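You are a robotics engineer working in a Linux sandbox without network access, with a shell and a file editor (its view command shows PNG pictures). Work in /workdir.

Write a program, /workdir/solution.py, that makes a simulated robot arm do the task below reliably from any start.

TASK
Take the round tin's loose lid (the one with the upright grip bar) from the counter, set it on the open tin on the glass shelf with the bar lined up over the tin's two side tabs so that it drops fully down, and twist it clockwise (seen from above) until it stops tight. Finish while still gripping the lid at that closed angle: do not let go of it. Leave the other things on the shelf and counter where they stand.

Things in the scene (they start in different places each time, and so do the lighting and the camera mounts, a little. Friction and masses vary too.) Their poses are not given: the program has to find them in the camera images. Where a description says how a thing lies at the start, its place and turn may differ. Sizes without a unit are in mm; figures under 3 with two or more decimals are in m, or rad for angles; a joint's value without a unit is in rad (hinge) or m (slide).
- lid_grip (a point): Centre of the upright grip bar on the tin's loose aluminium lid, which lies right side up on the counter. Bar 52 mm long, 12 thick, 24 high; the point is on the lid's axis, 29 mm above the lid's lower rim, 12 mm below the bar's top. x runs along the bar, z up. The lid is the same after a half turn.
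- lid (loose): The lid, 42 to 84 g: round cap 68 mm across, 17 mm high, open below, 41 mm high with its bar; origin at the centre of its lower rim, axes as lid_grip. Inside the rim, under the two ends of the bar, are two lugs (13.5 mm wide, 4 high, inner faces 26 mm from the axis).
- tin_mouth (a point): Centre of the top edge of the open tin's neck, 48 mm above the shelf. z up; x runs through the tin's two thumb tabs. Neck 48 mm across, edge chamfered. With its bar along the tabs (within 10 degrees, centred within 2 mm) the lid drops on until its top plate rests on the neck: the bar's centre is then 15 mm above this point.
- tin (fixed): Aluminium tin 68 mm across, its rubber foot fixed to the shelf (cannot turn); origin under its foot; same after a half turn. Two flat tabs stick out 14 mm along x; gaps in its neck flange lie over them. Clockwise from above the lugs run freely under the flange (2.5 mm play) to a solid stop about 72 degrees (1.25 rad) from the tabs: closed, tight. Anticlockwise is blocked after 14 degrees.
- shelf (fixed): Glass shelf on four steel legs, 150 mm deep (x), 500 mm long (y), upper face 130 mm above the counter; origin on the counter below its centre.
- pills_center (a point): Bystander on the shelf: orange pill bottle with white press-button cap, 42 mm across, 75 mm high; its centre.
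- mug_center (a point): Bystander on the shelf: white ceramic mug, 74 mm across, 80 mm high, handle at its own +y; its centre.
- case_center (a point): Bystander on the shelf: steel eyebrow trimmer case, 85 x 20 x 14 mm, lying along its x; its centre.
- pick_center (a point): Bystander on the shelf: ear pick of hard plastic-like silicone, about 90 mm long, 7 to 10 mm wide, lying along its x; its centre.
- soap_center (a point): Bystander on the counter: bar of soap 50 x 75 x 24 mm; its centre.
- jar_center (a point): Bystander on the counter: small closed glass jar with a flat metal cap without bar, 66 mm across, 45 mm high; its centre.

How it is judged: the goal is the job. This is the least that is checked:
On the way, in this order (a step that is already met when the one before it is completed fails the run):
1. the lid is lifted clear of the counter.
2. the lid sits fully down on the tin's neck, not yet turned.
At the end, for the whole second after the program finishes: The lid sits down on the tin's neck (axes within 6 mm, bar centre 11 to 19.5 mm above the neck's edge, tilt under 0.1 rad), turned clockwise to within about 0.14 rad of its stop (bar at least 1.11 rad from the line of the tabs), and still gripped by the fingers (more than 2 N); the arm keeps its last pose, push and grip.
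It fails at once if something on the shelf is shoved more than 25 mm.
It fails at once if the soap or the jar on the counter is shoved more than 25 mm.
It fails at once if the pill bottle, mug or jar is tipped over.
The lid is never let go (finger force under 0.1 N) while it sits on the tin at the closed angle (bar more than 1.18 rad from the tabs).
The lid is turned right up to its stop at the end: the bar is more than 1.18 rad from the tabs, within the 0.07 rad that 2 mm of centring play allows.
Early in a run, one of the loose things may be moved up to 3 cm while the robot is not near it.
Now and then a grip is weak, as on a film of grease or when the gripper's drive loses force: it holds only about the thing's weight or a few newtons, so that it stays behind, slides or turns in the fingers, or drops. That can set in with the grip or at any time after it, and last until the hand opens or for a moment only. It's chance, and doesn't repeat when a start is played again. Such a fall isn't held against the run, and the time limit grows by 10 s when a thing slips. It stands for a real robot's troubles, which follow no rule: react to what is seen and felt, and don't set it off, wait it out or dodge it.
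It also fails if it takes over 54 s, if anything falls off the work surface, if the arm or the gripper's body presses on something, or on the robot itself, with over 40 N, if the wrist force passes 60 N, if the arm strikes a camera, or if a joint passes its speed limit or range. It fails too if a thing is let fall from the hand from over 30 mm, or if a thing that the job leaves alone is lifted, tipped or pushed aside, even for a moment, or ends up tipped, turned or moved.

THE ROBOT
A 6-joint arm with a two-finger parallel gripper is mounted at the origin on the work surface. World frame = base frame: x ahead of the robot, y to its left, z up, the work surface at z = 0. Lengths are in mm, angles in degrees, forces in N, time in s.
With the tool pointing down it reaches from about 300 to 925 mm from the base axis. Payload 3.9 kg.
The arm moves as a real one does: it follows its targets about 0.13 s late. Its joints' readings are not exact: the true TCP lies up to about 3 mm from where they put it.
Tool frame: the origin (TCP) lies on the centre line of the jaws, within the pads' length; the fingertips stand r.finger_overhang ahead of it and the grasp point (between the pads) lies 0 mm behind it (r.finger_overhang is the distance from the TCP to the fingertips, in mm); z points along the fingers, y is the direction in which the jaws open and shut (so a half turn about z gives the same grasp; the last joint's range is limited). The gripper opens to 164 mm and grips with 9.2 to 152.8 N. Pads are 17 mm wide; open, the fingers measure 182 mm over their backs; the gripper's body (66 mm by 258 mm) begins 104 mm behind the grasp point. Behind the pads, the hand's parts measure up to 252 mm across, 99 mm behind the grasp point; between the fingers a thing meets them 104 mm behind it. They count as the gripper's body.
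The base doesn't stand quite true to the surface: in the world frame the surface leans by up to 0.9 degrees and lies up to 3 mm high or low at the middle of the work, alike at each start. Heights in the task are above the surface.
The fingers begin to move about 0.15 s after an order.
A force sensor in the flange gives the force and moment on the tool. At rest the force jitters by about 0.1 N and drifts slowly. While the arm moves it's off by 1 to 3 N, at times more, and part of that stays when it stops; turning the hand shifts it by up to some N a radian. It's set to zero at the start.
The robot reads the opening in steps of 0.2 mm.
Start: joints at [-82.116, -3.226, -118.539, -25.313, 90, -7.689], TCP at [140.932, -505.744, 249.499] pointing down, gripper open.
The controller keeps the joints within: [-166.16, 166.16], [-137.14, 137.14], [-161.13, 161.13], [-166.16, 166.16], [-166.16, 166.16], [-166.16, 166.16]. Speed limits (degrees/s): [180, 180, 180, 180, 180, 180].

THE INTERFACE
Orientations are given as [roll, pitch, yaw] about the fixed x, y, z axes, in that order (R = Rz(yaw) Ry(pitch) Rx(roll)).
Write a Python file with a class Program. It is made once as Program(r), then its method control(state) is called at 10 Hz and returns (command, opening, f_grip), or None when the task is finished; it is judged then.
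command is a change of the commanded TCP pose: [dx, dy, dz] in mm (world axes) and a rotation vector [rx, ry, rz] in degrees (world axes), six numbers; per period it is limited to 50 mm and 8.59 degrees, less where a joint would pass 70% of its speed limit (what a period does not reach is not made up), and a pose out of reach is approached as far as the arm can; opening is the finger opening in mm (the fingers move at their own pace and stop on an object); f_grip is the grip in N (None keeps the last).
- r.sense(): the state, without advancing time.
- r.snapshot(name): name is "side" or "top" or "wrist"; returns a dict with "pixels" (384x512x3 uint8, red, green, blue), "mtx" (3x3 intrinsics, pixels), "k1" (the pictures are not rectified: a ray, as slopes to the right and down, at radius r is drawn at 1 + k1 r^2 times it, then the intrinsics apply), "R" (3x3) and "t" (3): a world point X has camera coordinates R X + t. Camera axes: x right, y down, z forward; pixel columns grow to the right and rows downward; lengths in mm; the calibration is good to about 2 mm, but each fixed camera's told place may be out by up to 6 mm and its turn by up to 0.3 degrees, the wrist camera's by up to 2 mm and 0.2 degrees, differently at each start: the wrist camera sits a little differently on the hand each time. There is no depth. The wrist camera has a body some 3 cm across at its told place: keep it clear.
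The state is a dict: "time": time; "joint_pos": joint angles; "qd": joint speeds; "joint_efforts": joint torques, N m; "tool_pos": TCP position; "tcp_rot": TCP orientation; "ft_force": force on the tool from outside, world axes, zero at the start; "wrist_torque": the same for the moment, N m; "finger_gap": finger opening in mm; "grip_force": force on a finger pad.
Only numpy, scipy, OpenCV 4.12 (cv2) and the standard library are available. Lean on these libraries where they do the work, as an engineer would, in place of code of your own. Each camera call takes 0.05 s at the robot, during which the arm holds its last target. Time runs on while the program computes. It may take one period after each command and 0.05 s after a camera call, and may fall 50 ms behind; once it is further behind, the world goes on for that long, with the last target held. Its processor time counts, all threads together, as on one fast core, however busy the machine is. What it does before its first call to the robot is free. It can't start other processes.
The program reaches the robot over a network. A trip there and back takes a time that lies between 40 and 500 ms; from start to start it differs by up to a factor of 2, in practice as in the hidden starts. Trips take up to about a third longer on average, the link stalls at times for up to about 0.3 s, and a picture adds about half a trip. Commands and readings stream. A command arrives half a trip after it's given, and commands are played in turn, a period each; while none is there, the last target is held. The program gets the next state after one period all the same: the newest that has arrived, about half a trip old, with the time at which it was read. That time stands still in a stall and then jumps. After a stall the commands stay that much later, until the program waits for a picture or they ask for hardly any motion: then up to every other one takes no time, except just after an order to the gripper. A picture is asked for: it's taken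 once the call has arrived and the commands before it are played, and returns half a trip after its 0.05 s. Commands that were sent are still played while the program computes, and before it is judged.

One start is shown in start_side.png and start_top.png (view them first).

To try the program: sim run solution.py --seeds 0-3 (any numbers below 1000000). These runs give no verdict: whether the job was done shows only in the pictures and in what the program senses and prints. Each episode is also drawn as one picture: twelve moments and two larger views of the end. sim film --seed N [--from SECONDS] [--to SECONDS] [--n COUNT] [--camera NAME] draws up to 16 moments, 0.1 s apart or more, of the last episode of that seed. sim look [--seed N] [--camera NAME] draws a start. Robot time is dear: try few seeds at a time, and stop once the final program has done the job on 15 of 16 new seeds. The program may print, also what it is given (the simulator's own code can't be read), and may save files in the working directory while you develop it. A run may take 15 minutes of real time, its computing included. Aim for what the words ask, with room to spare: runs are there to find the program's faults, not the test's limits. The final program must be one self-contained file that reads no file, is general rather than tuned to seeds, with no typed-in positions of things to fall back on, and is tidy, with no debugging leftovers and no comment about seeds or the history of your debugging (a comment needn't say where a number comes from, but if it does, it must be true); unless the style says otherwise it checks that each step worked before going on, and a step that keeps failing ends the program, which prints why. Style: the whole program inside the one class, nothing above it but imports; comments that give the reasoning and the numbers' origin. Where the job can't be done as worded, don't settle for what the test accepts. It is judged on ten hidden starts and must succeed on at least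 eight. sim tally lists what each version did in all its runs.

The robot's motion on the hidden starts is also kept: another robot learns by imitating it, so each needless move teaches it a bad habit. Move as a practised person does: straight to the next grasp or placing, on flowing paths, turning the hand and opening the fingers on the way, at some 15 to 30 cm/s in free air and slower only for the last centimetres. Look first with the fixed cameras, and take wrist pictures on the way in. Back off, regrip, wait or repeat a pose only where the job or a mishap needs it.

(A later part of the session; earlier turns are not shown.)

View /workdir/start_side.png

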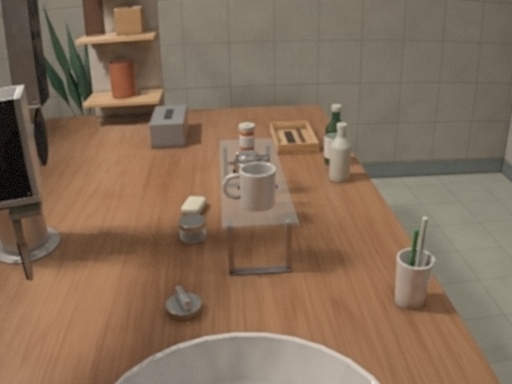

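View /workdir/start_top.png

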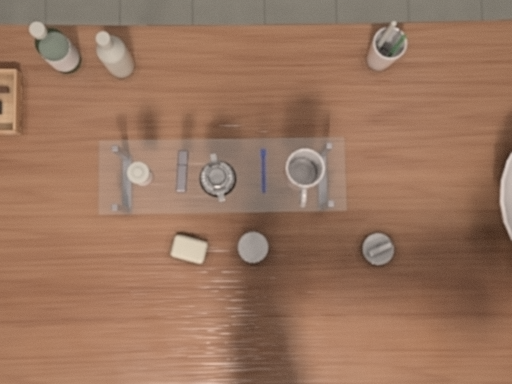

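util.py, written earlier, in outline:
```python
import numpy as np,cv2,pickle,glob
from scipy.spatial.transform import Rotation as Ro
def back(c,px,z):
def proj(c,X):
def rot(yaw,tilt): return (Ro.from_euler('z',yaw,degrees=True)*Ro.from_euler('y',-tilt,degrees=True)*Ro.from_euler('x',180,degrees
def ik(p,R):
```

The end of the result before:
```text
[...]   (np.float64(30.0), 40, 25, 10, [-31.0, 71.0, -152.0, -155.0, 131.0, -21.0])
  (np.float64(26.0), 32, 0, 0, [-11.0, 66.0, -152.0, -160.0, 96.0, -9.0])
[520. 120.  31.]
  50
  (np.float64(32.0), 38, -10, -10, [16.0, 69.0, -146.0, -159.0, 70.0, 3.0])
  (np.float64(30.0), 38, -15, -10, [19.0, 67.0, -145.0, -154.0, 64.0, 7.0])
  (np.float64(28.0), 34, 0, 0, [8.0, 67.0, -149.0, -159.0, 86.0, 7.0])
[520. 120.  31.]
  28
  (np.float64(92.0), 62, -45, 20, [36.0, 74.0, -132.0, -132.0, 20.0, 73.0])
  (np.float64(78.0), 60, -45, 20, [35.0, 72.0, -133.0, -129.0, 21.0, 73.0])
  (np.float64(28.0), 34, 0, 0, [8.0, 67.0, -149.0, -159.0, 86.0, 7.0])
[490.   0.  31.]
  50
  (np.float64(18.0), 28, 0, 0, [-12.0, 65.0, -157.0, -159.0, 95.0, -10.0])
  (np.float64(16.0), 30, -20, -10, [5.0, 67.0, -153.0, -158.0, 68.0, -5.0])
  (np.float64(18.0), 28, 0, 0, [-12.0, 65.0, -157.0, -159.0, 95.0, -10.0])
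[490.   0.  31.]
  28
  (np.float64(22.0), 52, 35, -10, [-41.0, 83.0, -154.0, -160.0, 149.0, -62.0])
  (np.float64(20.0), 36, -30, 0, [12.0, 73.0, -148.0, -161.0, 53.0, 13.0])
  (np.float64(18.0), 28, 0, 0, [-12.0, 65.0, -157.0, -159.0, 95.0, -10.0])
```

```bash
cd /workdir; cat > vis.py <<'E'
import cv2
import numpy as np
from scipy.optimize import minimize
class V:
    def __init__(s):
        ring,box=s.ring,s.box_edges
        s.m_shelf=box(75,250,130,12,grey=1)
        s.m_cap=ring(34,17,grey=1,n=40)
        s.m_bar=box(26,6,41,9,either=1)[:18]
        s.m_mug=np.vstack([ring(37,210,grey=1,light=.3),ring(33,210,light=-1)])
        s.m_handle=box(14,4,198,4,light=1,grey=1,x=52)[:12]
        s.m_tin=np.vstack([ring(37.5,132,light=-1),ring(30,174.5,light=.7),ring(35,160,grey=1)])
        tab=box(6,6,162,4,light=.5,grey=1,x=42)[:12]
        s.m_tabs=np.vstack([tab,tab*[-1,-1,1,-1,-1,1,1,1]])
    @staticmethod
    def ring(r,z,light=0,grey=0,either=0,n=32,span=(0,360)):
        a=np.radians(span[0]+(np.arange(n)+.5)*(span[1]-span[0])/n)
        return np.array([[r*c,r*s,z,c,s,light,grey,either] for c,s in zip(np.cos(a),np.sin(a))])
    @staticmethod
    def box_edges(hx,hy,z,n,light=0,grey=0,either=0,x=0):
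        u=(np.arange(n)+.5)/n*2-1
        rows=[(x+hx*k,hy*d,z,0,d) for d in(1,-1) for k in u]+[(x+hx*d,hy*k,z,d,0) for d in(1,-1) for k in u]
        return np.array([r+(light,grey,either) for r in rows],float)
    @staticmethod
    def project(shot,X):
        p=X@shot['R'].T+shot['t']; u=p[...,:2]/np.maximum(p[...,2:],1)
        u=u*(1+shot['k1']*(u*u).sum(-1,keepdims=True))
        return u*np.diag(shot['mtx'])[:2]+shot['mtx'][:2,2]
    def prep(s,shot):
        im=shot['pixels'].astype('f4')+5
        shot['light']=np.log(im.sum(2)); shot['grey']=np.log((im[...,1]+im[...,2])/(2*im[...,0]))
        g=[]
        for ch,k in((shot['light'],1),(shot['grey'],3)):
            b=cv2.GaussianBlur(ch,(0,0),.9)
            g+=[cv2.Sobel(b,-1,1,0,scale=-k/8),cv2.Sobel(b,-1,0,1,scale=-k/8)]
        shot['edges']=cv2.merge(g); return shot
    def score(s,shot,m,xyz,yaw):
        c,n=np.cos(np.radians(yaw)),np.sin(np.radians(yaw)); R=np.array([[c,-n,0],[n,c,0],[0,0,1]])
        P=m[:,:3]@R.T; xyz=np.atleast_2d(xyz)
        mid=P+xyz.mean(0); T=np.c_[-m[:,4],m[:,3],0*m[:,0]]@R.T
        t=s.project(shot,mid+T)-s.project(shot,mid); t/=np.linalg.norm(t,axis=1,keepdims=True)
        nx,ny=(-t[:,1]).astype('f4'),t[:,0].astype('f4')
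        uv=s.project(shot,P[None]+xyz[:,None]).astype('f4')
        g=cv2.remap(shot['edges'],uv,None,cv2.INTER_LINEAR)
        L=g[...,0]*nx+g[...,1]*ny; C=g[...,2]*nx+g[...,3]*ny
        L/=np.sqrt(np.abs(L)+.02); C/=np.sqrt(np.abs(C)+.02)
        return (L@m[:,5]+C@m[:,6]+np.abs(L)@m[:,7])/len(m)
    def search(s,shot,m,pose,span,step,yaws=(0,)):
        gx,gy=(np.arange(-(a//b),a//b+1)*b for a,b in zip(np.broadcast_to(span,2),np.broadcast_to(step,2)))
        xyz=np.stack(np.meshgrid(gx,gy,0.),-1).reshape(-1,3)+pose[:3]
        sc=np.array([s.score(shot,m,xyz,pose[3]+y) for y in yaws]); i,j=np.unravel_index(sc.argmax(),sc.shape)
        return np.r_[xyz[j],pose[3]+yaws[i]],sc[i,j]
    def hide(s,shot,pose,r,zs):
        P=np.vstack([s.ring(r,z)[:,:3] for z in zs])+pose[:3]
        cv2.fillConvexPoly(shot['edges'],cv2.convexHull(s.project(shot,P).round().astype('i4')),(0,0,0,0))
    def survey(s,top):
        sh,_=s.search(top,s.m_shelf,np.array([610,0,0,0.]),(220,250),(5,25),np.arange(-6,7,2.))
        sh,_=s.search(top,s.m_shelf,sh,(6,100),(2,3),(-1,0,1))
        sh,q0=s.search(top,s.m_shelf,sh,3,1,np.arange(-1,1.1,.25))
        mug,q1=s.search(top,s.m_mug,sh,(45,230),3)
        mug,_=s.search(top,s.m_handle,mug,0,1,np.arange(120,241,4.))
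        s.hide(top,mug,42,(135,210))
        tin,q2=s.search(top,s.m_tin,sh,(45,230),3)
        tin,q2=s.search(top,s.m_tin,tin,3,1)
        tin,q3=s.search(top,s.m_tabs,tin,2,2,np.arange(0,180,4.))
        s.hide(top,tin,41,(130,170))
        out=[]
        for k in range(3):
            d,q=s.search(top,s.m_cap,np.array([(300+sh[0]+40)/2,0,0,0]),((sh[0]+40-300)/2,450),4)
            d,q=s.search(top,s.m_cap,d,4,1)
            b=np.array([s.score(top,s.m_bar,d[:3],y)[0] for y in np.arange(0,180,4.)]); d[3]=b.argmax()*4
            out.append((d,q,b.max()-np.median(b),b.max()))
            s.hide(top,d,42,(17,))
        return sh,mug,tin,out,(q0,q1,q2,q3)
E
cat > tt.py <<'E'
from util import *
from vis import V
import time,sys
v=V(); base=pickle.load(open(sorted(glob.glob('d/p_*'))[0],'rb'))['top']
ims=[];D=[]
for s in range(100):
    c=dict(base); c['pixels']=cv2.imread(f'looks/top_{s}.png')[...,::-1].copy(); c['R']=Ro.from_euler('y',-6.8,degrees=True).as_matrix().__matmul__(np.array([[0,-1,0],[-1,0,0],[0,0,-1.]])).T
    v.prep(c); best=(-1,)
    for h in (1245,1260,1275,1290):
        c['t']=-c['R']@[405,0,h]
        sh,_=v.search(c,v.m_shelf,np.array([610,0,0,0.]),(220,250),(5,25),np.arange(-6,7,2.)); sh,_=v.search(c,v.m_shelf,sh,(6,100),(2,3),(-1,0,1)); q=v.search(c,v.m_shelf,sh,3,1,np.arange(-1,1.1,.25))[1]
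        if q>best[0]: best=(q,c['t'])
    c['t']=best[1]; pickle.dump({k:c[k] for k in('pixels','R','t','mtx','k1')},open(f'looks/c_{s}.pkl','wb'))
    t=time.process_time(); sh,mug,tin,out,q=v.survey(c); t=time.process_time()-t
    lid=max(out[:2],key=lambda o:o[2])[0]; a=np.radians(sh[3]); r=lid[:2]-sh[:2]; dep=r@[np.cos(a),np.sin(a)]+75; yy=r@[-np.sin(a),np.cos(a)]
    D.append((round(dep),round(yy),round(lid[0]),s))
    print(s,round(t,2),sh.round(),np.round(q,2),[np.round(o[1:],2).tolist() for o in out],lid.round(),round(dep))
    im=c['pixels'].copy()
    for m,p,col in((v.m_shelf,sh,(0,255,0)),(v.m_mug[:32],mug,(255,0,255)),(v.m_handle,mug,(255,0,255)),(v.m_tabs,tin,(255,0,0)),(v.m_cap,lid,(0,255,255)),(v.m_bar,lid,(0,0,255))):
        for u in proj(c,Ro.from_euler('z',p[3],degrees=True).apply(m[:,:3])+p[:3]).round().astype(int): im[u[1],u[0]]=col
    im=im[80:310,70:470].copy(); cv2.putText(im,str(s),(5,20),0,.7,(255,255,0),2); ims.append(im)
print(sorted(D)[::-1][:45])
for k in range(4): cv2.imwrite(f'v{k}.png',np.vstack([np.hstack(ims[25*k+5*r:25*k+5*r+5]) for r in range(5)])[...,::-1])
E
OMP_NUM_THREADS=1 OPENBLAS_NUM_THREADS=1 python3 tt.py
```

```text
0 0.44 [547.  55.   0.  -4.] [0.29 0.24 0.18 0.44] [[0.5, 0.0, 0.02], [0.44, 0.12, 0.28], [0.29, 0.03, 0.06]] [466. 160.   0.  24.] -14
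1 0.44 [639.  60.   0.   2.] [0.31 0.28 0.18 0.44] [[0.49, 0.05, 0.16], [0.46, 0.01, 0.03], [0.27, 0.02, 0.05]] [ 456. -223.    0.  124.] -117
2 0.37 [ 546. -158.    0.   -3.] [0.31 0.27 0.16 0.38] [[0.51, 0.01, 0.04], [0.26, 0.02, 0.06], [0.18, 0.08, 0.15]] [436. -49.   0.  44.] -40
3 0.43 [624. -33.   0.  -0.] [0.26 0.27 0.21 0.36] [[0.44, 0.01, 0.02], [0.42, 0.08, 0.18], [0.25, 0.02, 0.07]] [535.  -1.   0.  44.] -14
4 0.37 [524. 109.   0.  -2.] [0.32 0.23 0.15 0.18] [[0.44, 0.01, 0.03], [0.24, 0.02, 0.06], [0.2, 0.03, 0.09]] [ 421. -215.    0.   60.] -19
5 0.45 [658.  41.   0.  -1.] [0.27 0.24 0.22 0.4 ] [[0.48, 0.08, 0.22], [0.45, 0.01, 0.04], [0.26, 0.02, 0.06]] [ 380. -241.    0.   68.] -197
6 0.46 [674.  61.   0.  -2.] [0.3  0.23 0.18 0.36] [[0.5, 0.01, 0.02], [0.48, 0.1, 0.21], [0.26, 0.03, 0.06]] [ 521. -290.    0.  100.] -66
7 0.37 [559.  92.   0.  -3.] [0.24 0.3  0.22 0.44] [[0.48, 0.01, 0.04], [0.43, 0.07, 0.17], [0.25, 0.03, 0.07]] [ 514. -196.    0.   16.] 46
8 0.49 [699.  -7.   0.   0.] [0.29 0.23 0.21 0.51] [[0.47, 0.0, 0.02], [0.44, 0.09, 0.21], [0.26, 0.02, 0.06]] [ 334. -247.    0.   12.] -293
9 0.43 [661. -12.   0.   1.] [0.28 0.27 0.19 0.35] [[0.48, 0.0, 0.03], [0.47, 0.11, 0.25], [0.25, 0.01, 0.05]] [478.  68.   0.  76.] -107
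10 0.37 [ 563. -121.    0.   -0.] [0.28 0.24 0.18 0.34] [[0.49, 0.01, 0.03], [0.47, 0.07, 0.18], [0.24, 0.02, 0.05]] [444. -76.   0. 148.] -44
11 0.37 [569. 100.   0.  -3.] [0.35 0.26 0.16 0.3 ] [[0.46, 0.01, 0.03], [0.38, 0.11, 0.2], [0.29, 0.04, 0.09]] [494. -41.   0.  92.] 8
12 0.45 [655.  47.   0.  -3.] [0.3  0.29 0.18 0.44] [[0.5, 0.09, 0.22], [0.48, 0.01, 0.04], [0.28, 0.01, 0.06]] [508.  37.   0. 136.] -71
13 0.45 [685.  85.   0.  -1.] [0.25 0.29 0.19 0.27] [[0.47, 0.0, 0.02], [0.44, 0.05, 0.15], [0.23, 0.02, 0.05]] [490. 153.   0.  80.] -121
14 0.46 [ 619. -141.    0.    2.] [0.25 0.26 0.24 0.47] [[0.49, 0.01, 0.04], [0.47, 0.08, 0.17], [0.24, 0.01, 0.06]] [474. -64.   0. 144.] -66
15 0.54 [612. 145.   0.  -2.] [0.26 0.3  0.22 0.42] [[0.45, 0.01, 0.03], [0.41, 0.06, 0.14], [0.26, 0.02, 0.06]] [ 519. -300.    0.  148.] -6
16 0.39 [532.  97.   0.  -1.] [0.22 0.26 0.21 0.43] [[0.5, 0.0, 0.02], [0.4, 0.08, 0.23], [0.3, 0.02, 0.06]] [ 480. -211.    0.   44.] 28
17 0.45 [650.  45.   0.  -3.] [0.28 0.22 0.18 0.39] [[0.44, 0.09, 0.22], [0.45, 0.0, 0.02], [0.22, 0.02, 0.05]] [475.   9.   0. 160.] -98
18 0.36 [544. -92.   0.  -2.] [0.32 0.26 0.19 0.33] [[0.45, 0.01, 0.03], [0.33, 0.08, 0.16], [0.25, 0.02, 0.06]] [485. -75.   0.   4.] 15
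19 0.34 [517.  54.   0.  -3.] [0.27 0.27 0.18 0.42] [[0.47, 0.01, 0.02], [0.43, 0.11, 0.25], [0.25, 0.02, 0.05]] [422.  50.   0.  28.] -19
20 0.46 [663.  44.   0.  -1.] [0.3  0.23 0.18 0.38] [[0.47, 0.0, 0.02], [0.46, 0.1, 0.2], [0.22, 0.02, 0.06]] [506. -91.   0.  64.] -79
21 0.43 [646.  95.   0.  -4.] [0.23 0.33 0.21 0.44] [[0.46, 0.01, 0.03], [0.43, 0.12, 0.26], [0.26, 0.02, 0.08]] [553. 269.   0. 168.] -31
22 0.56 [685. -42.   0.   1.] [0.23 0.35 0.23 0.48] [[0.5, 0.0, 0.02], [0.48, 0.15, 0.31], [0.26, 0.02, 0.05]] [ 510. -125.    0.   76.] -101
23 0.4 [602. -73.   0.  -3.] [0.23 0.3  0.22 0.49] [[0.48, 0.01, 0.03], [0.38, 0.05, 0.15], [0.25, 0.02, 0.08]] [549. -48.   0.  76.] 21
24 0.36 [562.  90.   0.  -0.] [0.27 0.3  0.22 0.51] [[0.52, 0.01, 0.02], [0.45, 0.12, 0.26], [0.28, 0.01, 0.06]] [358. 291.   0.   4.] -130
25 0.41 [ 602. -125.    0.    0.] [0.23 0.31 0.22 0.44] [[0.45, 0.09, 0.21], [0.43, 0.01, 0.04], [0.24, 0.03, 0.1]] [465. 139.   0. 152.] -60
26 0.39 [575.  10.   0.   1.] [0.28 0.28 0.18 0.34] [[0.47, 0.01, 0.04], [0.46, 0.11, 0.22], [0.24, 0.01, 0.06]] [376. 234.   0.  36.] -122
27 0.52 [ 694. -117.    0.   -2.] [0.24 0.33 0.26 0.5 ] [[0.48, 0.11, 0.26], [0.47, 0.0, 0.02], [0.28, 0.02, 0.06]] [433.  -2.   0.  80.] -190
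28 0.36 [544.  84.   0.  -2.] [0.27 0.33 0.21 0.33] [[0.53, 0.01, 0.03], [0.42, 0.05, 0.16], [0.31, 0.02, 0.06]] [480. 227.   0.  72.] 5
29 0.45 [624.  26.   0.  -0.] [0.27 0.32 0.18 0.41] [[0.5, 0.01, 0.02], [0.48, 0.12, 0.27], [0.28, 0.01, 0.05]] [342. 276.   0. 160.] -209
30 0.46 [615. -49.   0.   2.] [0.28 0.34 0.18 0.41] [[0.52, 0.08, 0.22], [0.53, 0.01, 0.02], [0.27, 0.01, 0.06]] [ 472. -181.    0.  132.] -72
31 0.4 [ 603. -121.    0.    2.] [0.31 0.26 0.19 0.38] [[0.46, 0.1, 0.2], [0.46, 0.01, 0.03], [0.23, 0.02, 0.07]] [308. 281.   0.  40.] -210
32 0.44 [630.  86.   0.  -1.] [0.25 0.25 0.21 0.51] [[0.49, 0.01, 0.02], [0.49, 0.1, 0.24], [0.25, 0.01, 0.06]] [ 454. -110.    0.  144.] -97
33 0.37 [ 553. -111.    0.   -3.] [0.28 0.29 0.22 0.37] [[0.47, 0.01, 0.03], [0.41, 0.05, 0.14], [0.25, 0.02, 0.05]] [480.   9.   0. 144.] -5
34 0.36 [498.  81.   0.   2.] [0.26 0.31 0.17 0.49] [[0.47, 0.1, 0.23], [0.46, 0.01, 0.03], [0.26, 0.03, 0.09]] [378. 165.   0.  84.] -42
35 0.36 [535.  19.   0.   4.] [0.28 0.26 0.15 0.35] [[0.45, 0.12, 0.25], [0.45, 0.01, 0.04], [0.23, 0.02, 0.07]] [356. 181.   0. 112.] -92
36 0.42 [556.  -8.   0.  -2.] [0.26 0.3  0.2  0.46] [[0.51, 0.01, 0.06], [0.46, 0.1, 0.25], [0.26, 0.02, 0.09]] [454. -95.   0. 132.] -25
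37 0.41 [611.  92.   0.   3.] [0.28 0.3  0.22 0.47] [[0.49, 0.01, 0.03], [0.47, 0.11, 0.23], [0.28, 0.02, 0.05]] [ 490. -272.    0.   44.] -65
38 0.34 [ 561. -117.    0.    0.] [0.26 0.32 0.22 0.47] [[0.51, 0.01, 0.03], [0.39, 0.07, 0.17], [0.27, 0.03, 0.12]] [ 504. -240.    0.  132.] 18
39 0.45 [677. -69.   0.  -2.] [0.25 0.34 0.22 0.34] [[0.47, 0.05, 0.16], [0.48, 0.01, 0.03], [0.28, 0.02, 0.05]] [432.  92.   0. 120.] -177
40 0.42 [644. -20.   0.  -3.] [0.28 0.22 0.18 0.42] [[0.48, 0.01, 0.03], [0.48, 0.12, 0.25], [0.22, 0.02, 0.05]] [ 463. -102.    0.  176.] -102
41 0.46 [668. 132.   0.   3.] [0.29 0.31 0.17 0.55] [[0.49, 0.08, 0.2], [0.48, 0.01, 0.02], [0.29, 0.02, 0.05]] [501. 286.   0. 144.] -83
42 0.47 [675. -82.   0.   0.] [0.24 0.32 0.18 0.39] [[0.46, 0.01, 0.02], [0.46, 0.09, 0.21], [0.29, 0.02, 0.07]] [ 456. -222.    0.  124.] -144
43 0.4 [548. -35.   0.   2.] [0.29 0.29 0.17 0.34] [[0.49, 0.09, 0.21], [0.47, 0.01, 0.03], [0.24, 0.01, 0.06]] [ 440. -122.    0.  100.] -35
44 0.48 [682. -90.   0.   3.] [0.28 0.32 0.22 0.34] [[0.46, 0.01, 0.03], [0.46, 0.09, 0.22], [0.27, 0.02, 0.06]] [499. 113.   0.  32.] -98
45 0.35 [539. 113.   0.   2.] [0.26 0.31 0.2  0.4 ] [[0.48, 0.01, 0.04], [0.49, 0.11, 0.24], [0.29, 0.02, 0.06]] [ 422. -148.    0.  104.] -53
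46 0.42 [641. -89.   0.   2.] [0.3  0.22 0.17 0.39] [[0.45, 0.1, 0.23], [0.44, 0.0, 0.02], [0.24, 0.02, 0.07]] [420. 136.   0.  28.] -139
47 0.43 [633.  82.   0.  -2.] [0.25 0.3  0.21 0.54] [[0.48, 0.01, 0.02], [0.47, 0.06, 0.15], [0.26, 0.02, 0.06]] [414.  96.   0.  36.] -145
48 0.34 [531. -36.   0.   0.] [0.29 0.33 0.21 0.39] [[0.55, 0.02, 0.04], [0.51, 0.11, 0.28], [0.29, 0.02, 0.06]] [420.  44.   0. 156.] -36
49 0.42 [637.  97.   0.   2.] [0.22 0.31 0.22 0.49] [[0.46, 0.11, 0.23], [0.47, 0.01, 0.02], [0.24, 0.02, 0.05]] [536.  75.   0.  52.] -26
50 0.42 [579. -10.   0.   3.] [0.3  0.24 0.2  0.38] [[0.47, 0.0, 0.01], [0.4, 0.06, 0.15], [0.25, 0.03, 0.06]] [502. -42.   0.  60.] -4
51 0.51 [669.  58.   0.  -0.] [0.31 0.27 0.18 0.31] [[0.46, 0.13, 0.27], [0.45, 0.01, 0.04], [0.27, 0.01, 0.05]] [ 574. -236.    0.   16.] -18
52 0.48 [663. 120.   0.  -5.] [0.28 0.29 0.21 0.45] [[0.48, 0.11, 0.25], [0.46, 0.01, 0.03], [0.28, 0.01, 0.06]] [396.  53.   0.  16.] -186
53 0.52 [698.  57.   0.   3.] [0.27 0.31 0.2  0.47] [[0.5, 0.01, 0.02], [0.49, 0.09, 0.24], [0.27, 0.02, 0.06]] [ 440. -100.    0.   60.] -190
54 0.48 [686. -99.   0.   2.] [0.31 0.23 0.19 0.4 ] [[0.49, 0.01, 0.02], [0.46, 0.08, 0.18], [0.27, 0.02, 0.06]] [453.  94.   0. 140.] -152
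55 0.35 [546. -54.   0.  -4.] [0.29 0.23 0.16 0.41] [[0.47, 0.0, 0.02], [0.29, 0.05, 0.12], [0.27, 0.02, 0.05]] [496. -75.   0. 128.] 26
56 0.46 [653. -30.   0.   3.] [0.29 0.26 0.17 0.43] [[0.47, 0.01, 0.02], [0.46, 0.09, 0.24], [0.25, 0.02, 0.06]] [386. 257.   0.  72.] -177
57 0.51 [673.  18.   0.  -2.] [0.34 0.27 0.21 0.47] [[0.51, 0.14, 0.28], [0.49, 0.01, 0.03], [0.28, 0.02, 0.05]] [446. -58.   0.  28.] -149
58 0.39 [579.  62.   0.  -2.] [0.28 0.2  0.16 0.37] [[0.46, 0.01, 0.03], [0.24, 0.06, 0.17], [0.22, 0.02, 0.05]] [552. -16.   0. 108.] 51
59 0.47 [687.  78.   0.  -2.] [0.27 0.32 0.23 0.3 ] [[0.51, 0.1, 0.24], [0.51, 0.0, 0.01], [0.29, 0.02, 0.05]] [ 394. -332.    0.   56.] -203
60 0.36 [ 552. -168.    0.    4.] [0.26 0.24 0.21 0.51] [[0.47, 0.0, 0.02], [0.25, 0.08, 0.22], [0.23, 0.02, 0.05]] [ 527. -236.    0.   12.] 45
61 0.48 [707.  58.   0.   2.] [0.24 0.32 0.26 0.37] [[0.5, 0.12, 0.27], [0.5, 0.01, 0.03], [0.27, 0.02, 0.05]] [368. 185.   0. 100.] -258
62 0.33 [527.   6.   0.  -2.] [0.34 0.26 0.21 0.35] [[0.47, 0.0, 0.02], [0.34, 0.06, 0.13], [0.25, 0.03, 0.07]] [478.  12.   0. 144.] 25
63 0.43 [551. -54.   0.   0.] [0.27 0.33 0.18 0.38] [[0.51, 0.01, 0.06], [0.48, 0.08, 0.18], [0.27, 0.03, 0.1]] [434. 325.   0.  24.] -42
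64 0.45 [659.  99.   0.  -1.] [0.29 0.29 0.2  0.31] [[0.52, 0.0, 0.02], [0.5, 0.11, 0.27], [0.28, 0.02, 0.05]] [480.  51.   0.  68.] -104
65 0.47 [693. -74.   0.  -2.] [0.28 0.28 0.24 0.5 ] [[0.51, 0.06, 0.15], [0.49, 0.01, 0.03], [0.29, 0.01, 0.06]] [ 410. -247.    0.  100.] -203
66 0.37 [553.  49.   0.   2.] [0.32 0.26 0.19 0.45] [[0.51, 0.01, 0.03], [0.33, 0.05, 0.13], [0.31, 0.03, 0.07]] [520. -80.   0. 136.] 36
67 0.4 [ 589. -130.    0.   -3.] [0.31 0.25 0.18 0.4 ] [[0.48, 0.0, 0.02], [0.48, 0.11, 0.27], [0.25, 0.01, 0.05]] [460. -94.   0.  16.] -56
68 0.41 [615. -80.   0.   1.] [0.25 0.28 0.19 0.44] [[0.47, 0.07, 0.18], [0.44, 0.01, 0.03], [0.25, 0.02, 0.07]] [456. 151.   0. 104.] -79
69 0.4 [603.  63.   0.   3.] [0.3  0.3  0.17 0.45] [[0.48, 0.0, 0.02], [0.46, 0.13, 0.26], [0.26, 0.02, 0.05]] [466. 176.   0.  20.] -57
70 0.47 [644. 108.   0.   2.] [0.31 0.26 0.18 0.42] [[0.48, 0.01, 0.01], [0.46, 0.08, 0.2], [0.27, 0.02, 0.06]] [ 454. -216.    0.   32.] -125
71 0.37 [535.  96.   0.   1.] [0.21 0.29 0.14 0.33] [[0.42, 0.01, 0.03], [0.3, 0.04, 0.12], [0.22, 0.02, 0.07]] [470.  70.   0. 100.] 10
72 0.41 [621. -70.   0.  -4.] [0.26 0.31 0.18 0.36] [[0.46, 0.12, 0.26], [0.45, 0.01, 0.03], [0.27, 0.02, 0.08]] [452. 124.   0. 148.] -107
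73 0.47 [666.  42.   0.   2.] [0.26 0.32 0.23 0.47] [[0.48, 0.01, 0.02], [0.47, 0.11, 0.25], [0.26, 0.02, 0.06]] [545. 165.   0.  88.] -42
74 0.45 [670.  89.   0.   0.] [0.24 0.28 0.22 0.53] [[0.48, 0.01, 0.02], [0.47, 0.09, 0.24], [0.26, 0.02, 0.06]] [467. -28.   0.  16.] -129
75 0.42 [525. -60.   0.  -0.] [0.28 0.3  0.23 0.47] [[0.53, 0.01, 0.03], [0.5, 0.11, 0.27], [0.29, 0.03, 0.12]] [392.  12.   0. 124.] -59
76 0.62 [705.  37.   0.   1.] [0.32 0.25 0.23 0.5 ] [[0.54, 0.01, 0.02], [0.5, 0.1, 0.24], [0.27, 0.02, 0.05]] [ 478. -130.    0.    8.] -155
77 0.34 [526.  -7.   0.  -2.] [0.28 0.29 0.19 0.41] [[0.48, 0.01, 0.02], [0.32, 0.07, 0.16], [0.27, 0.02, 0.05]] [ 483. -123.    0.   76.] 36
78 0.39 [608.   9.   0.   3.] [0.29 0.27 0.22 0.31] [[0.5, 0.1, 0.24], [0.49, 0.01, 0.02], [0.28, 0.02, 0.06]] [459. 314.   0. 140.] -59
79 0.4 [619.  26.   0.  -2.] [0.23 0.3  0.18 0.31] [[0.44, 0.12, 0.25], [0.42, 0.01, 0.03], [0.24, 0.02, 0.06]] [550. 326.   0. 104.] -7
80 0.41 [575.  15.   0.  -0.] [0.25 0.31 0.17 0.39] [[0.45, 0.0, 0.03], [0.37, 0.04, 0.13], [0.25, 0.02, 0.06]] [518.  63.   0.  40.] 18
81 0.35 [554. -96.   0.   0.] [0.28 0.22 0.18 0.45] [[0.44, 0.01, 0.02], [0.24, 0.01, 0.06], [0.17, 0.04, 0.13]] [414. 122.   0.  24.] -64
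82 0.39 [587.  17.   0.   3.] [0.27 0.27 0.19 0.4 ] [[0.47, 0.0, 0.02], [0.47, 0.1, 0.23], [0.27, 0.02, 0.06]] [ 442. -175.    0.  176.] -80
83 0.42 [ 589. -101.    0.    0.] [0.3  0.24 0.15 0.43] [[0.48, 0.0, 0.02], [0.45, 0.09, 0.2], [0.26, 0.02, 0.05]] [472. 240.   0.  12.] -41
84 0.54 [674.  -6.   0.   3.] [0.27 0.31 0.19 0.36] [[0.47, 0.0, 0.03], [0.48, 0.09, 0.23], [0.25, 0.02, 0.06]] [358. 246.   0. 168.] -229
85 0.46 [649. -64.   0.   1.] [0.26 0.32 0.17 0.44] [[0.5, 0.02, 0.04], [0.48, 0.12, 0.23], [0.29, 0.03, 0.08]] [454. 200.   0.  44.] -115
86 0.48 [658.  58.   0.   0.] [0.31 0.26 0.2  0.4 ] [[0.49, 0.01, 0.03], [0.46, 0.07, 0.16], [0.25, 0.01, 0.05]] [557.  54.   0. 124.] -26
87 0.48 [691.  -7.   0.   1.] [0.29 0.28 0.2  0.47] [[0.52, 0.08, 0.2], [0.49, 0.01, 0.03], [0.29, 0.02, 0.05]] [ 432. -158.    0.   92.] -186
88 0.43 [643.  75.   0.   3.] [0.28 0.28 0.2  0.49] [[0.51, 0.0, 0.02], [0.51, 0.1, 0.19], [0.28, 0.02, 0.06]] [ 384. -194.    0.    4.] -196
89 0.42 [589. 103.   0.  -4.] [0.28 0.34 0.24 0.52] [[0.54, 0.01, 0.02], [0.52, 0.11, 0.26], [0.29, 0.01, 0.05]] [438.  61.   0. 160.] -73
90 0.41 [641.  -9.   0.  -1.] [0.35 0.23 0.15 0.31] [[0.47, 0.0, 0.02], [0.47, 0.12, 0.23], [0.25, 0.02, 0.06]] [366. 310.   0. 100.] -204
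91 0.39 [612.  71.   0.   0.] [0.27 0.23 0.21 0.39] [[0.47, 0.01, 0.02], [0.44, 0.11, 0.25], [0.25, 0.02, 0.05]] [ 471. -284.    0.   24.] -69
92 0.32 [519.  17.   0.  -2.] [0.25 0.28 0.2  0.44] [[0.47, 0.01, 0.03], [0.44, 0.05, 0.16], [0.26, 0.02, 0.08]] [416. -26.   0.  64.] -27
93 0.37 [570. -54.   0.  -2.] [0.27 0.28 0.19 0.42] [[0.5, 0.01, 0.02], [0.35, 0.05, 0.13], [0.26, 0.02, 0.05]] [521.  63.   0. 172.] 22
94 0.38 [560. -41.   0.  -5.] [0.3  0.23 0.19 0.4 ] [[0.47, 0.13, 0.31], [0.44, 0.01, 0.03], [0.24, 0.02, 0.07]] [ 347. -188.    0.   24.] -125
95 0.38 [597. -35.   0.  -2.] [0.34 0.26 0.2  0.4 ] [[0.52, 0.1, 0.21], [0.49, 0.01, 0.03], [0.3, 0.03, 0.07]] [406.  84.   0.   8.] -119
96 0.33 [550.  34.   0.   1.] [0.25 0.29 0.16 0.39] [[0.44, 0.01, 0.02], [0.45, 0.05, 0.13], [0.21, 0.02, 0.06]] [422.  59.   0. 104.] -52
97 0.37 [592. -48.   0.   4.] [0.28 0.27 0.18 0.35] [[0.48, 0.01, 0.02], [0.45, 0.09, 0.22], [0.28, 0.02, 0.05]] [457. 213.   0. 144.] -39
98 0.34 [535.  52.   0.  -1.] [0.31 0.27 0.17 0.39] [[0.5, 0.01, 0.02], [0.28, 0.02, 0.05], [0.19, 0.02, 0.09]] [378. -22.   0. 168.] -81
99 0.48 [683. -34.   0.   4.] [0.32 0.22 0.2  0.41] [[0.5, 0.12, 0.26], [0.47, 0.01, 0.03], [0.27, 0.01, 0.06]] [ 484. -174.    0.   16.] -132
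[(51, -79, 552, 58), (46, -290, 514, 7), (45, -66, 527, 60), (36, -117, 483, 77), (36, -127, 520, 66), (28, -309, 480, 16), (26, -24, 496, 55), (25, 4, 478, 62), (22, 115, 521, 93), (21, 22, 549, 23), (18, 48, 518, 80), (18, -123, 504, 38), (15, 15, 485, 18), (10, -25, 470, 71), (8, -145, 494, 11), (5, 140, 480, 28), (-4, -28, 502, 50), (-5, 116, 480, 33), (-6, -447, 519, 15), (-7, 297, 550, 79), (-14, 99, 466, 0), (-14, 32, 535, 3), (-18, -294, 574, 51), (-19, -9, 422, 19), (-19, -327, 421, 4), (-25, -90, 454, 36), (-26, -4, 557, 86), (-26, -18, 536, 49), (-27, -47, 416, 92), (-31, 166, 553, 21), (-35, -84, 440, 43), (-36, 80, 420, 48), (-39, 271, 457, 97), (-40, 104, 436, 2), (-41, 342, 472, 83), (-42, 379, 434, 63), (-42, 127, 545, 73), (-42, 88, 378, 34), (-44, 44, 444, 10), (-52, 28, 422, 96), (-53, -256, 422, 45), (-56, 30, 460, 67), (-57, 119, 466, 69), (-59, 312, 459, 78), (-59, 71, 392, 75)]
```

View /workdir/v0.png

View /workdir/v3.png

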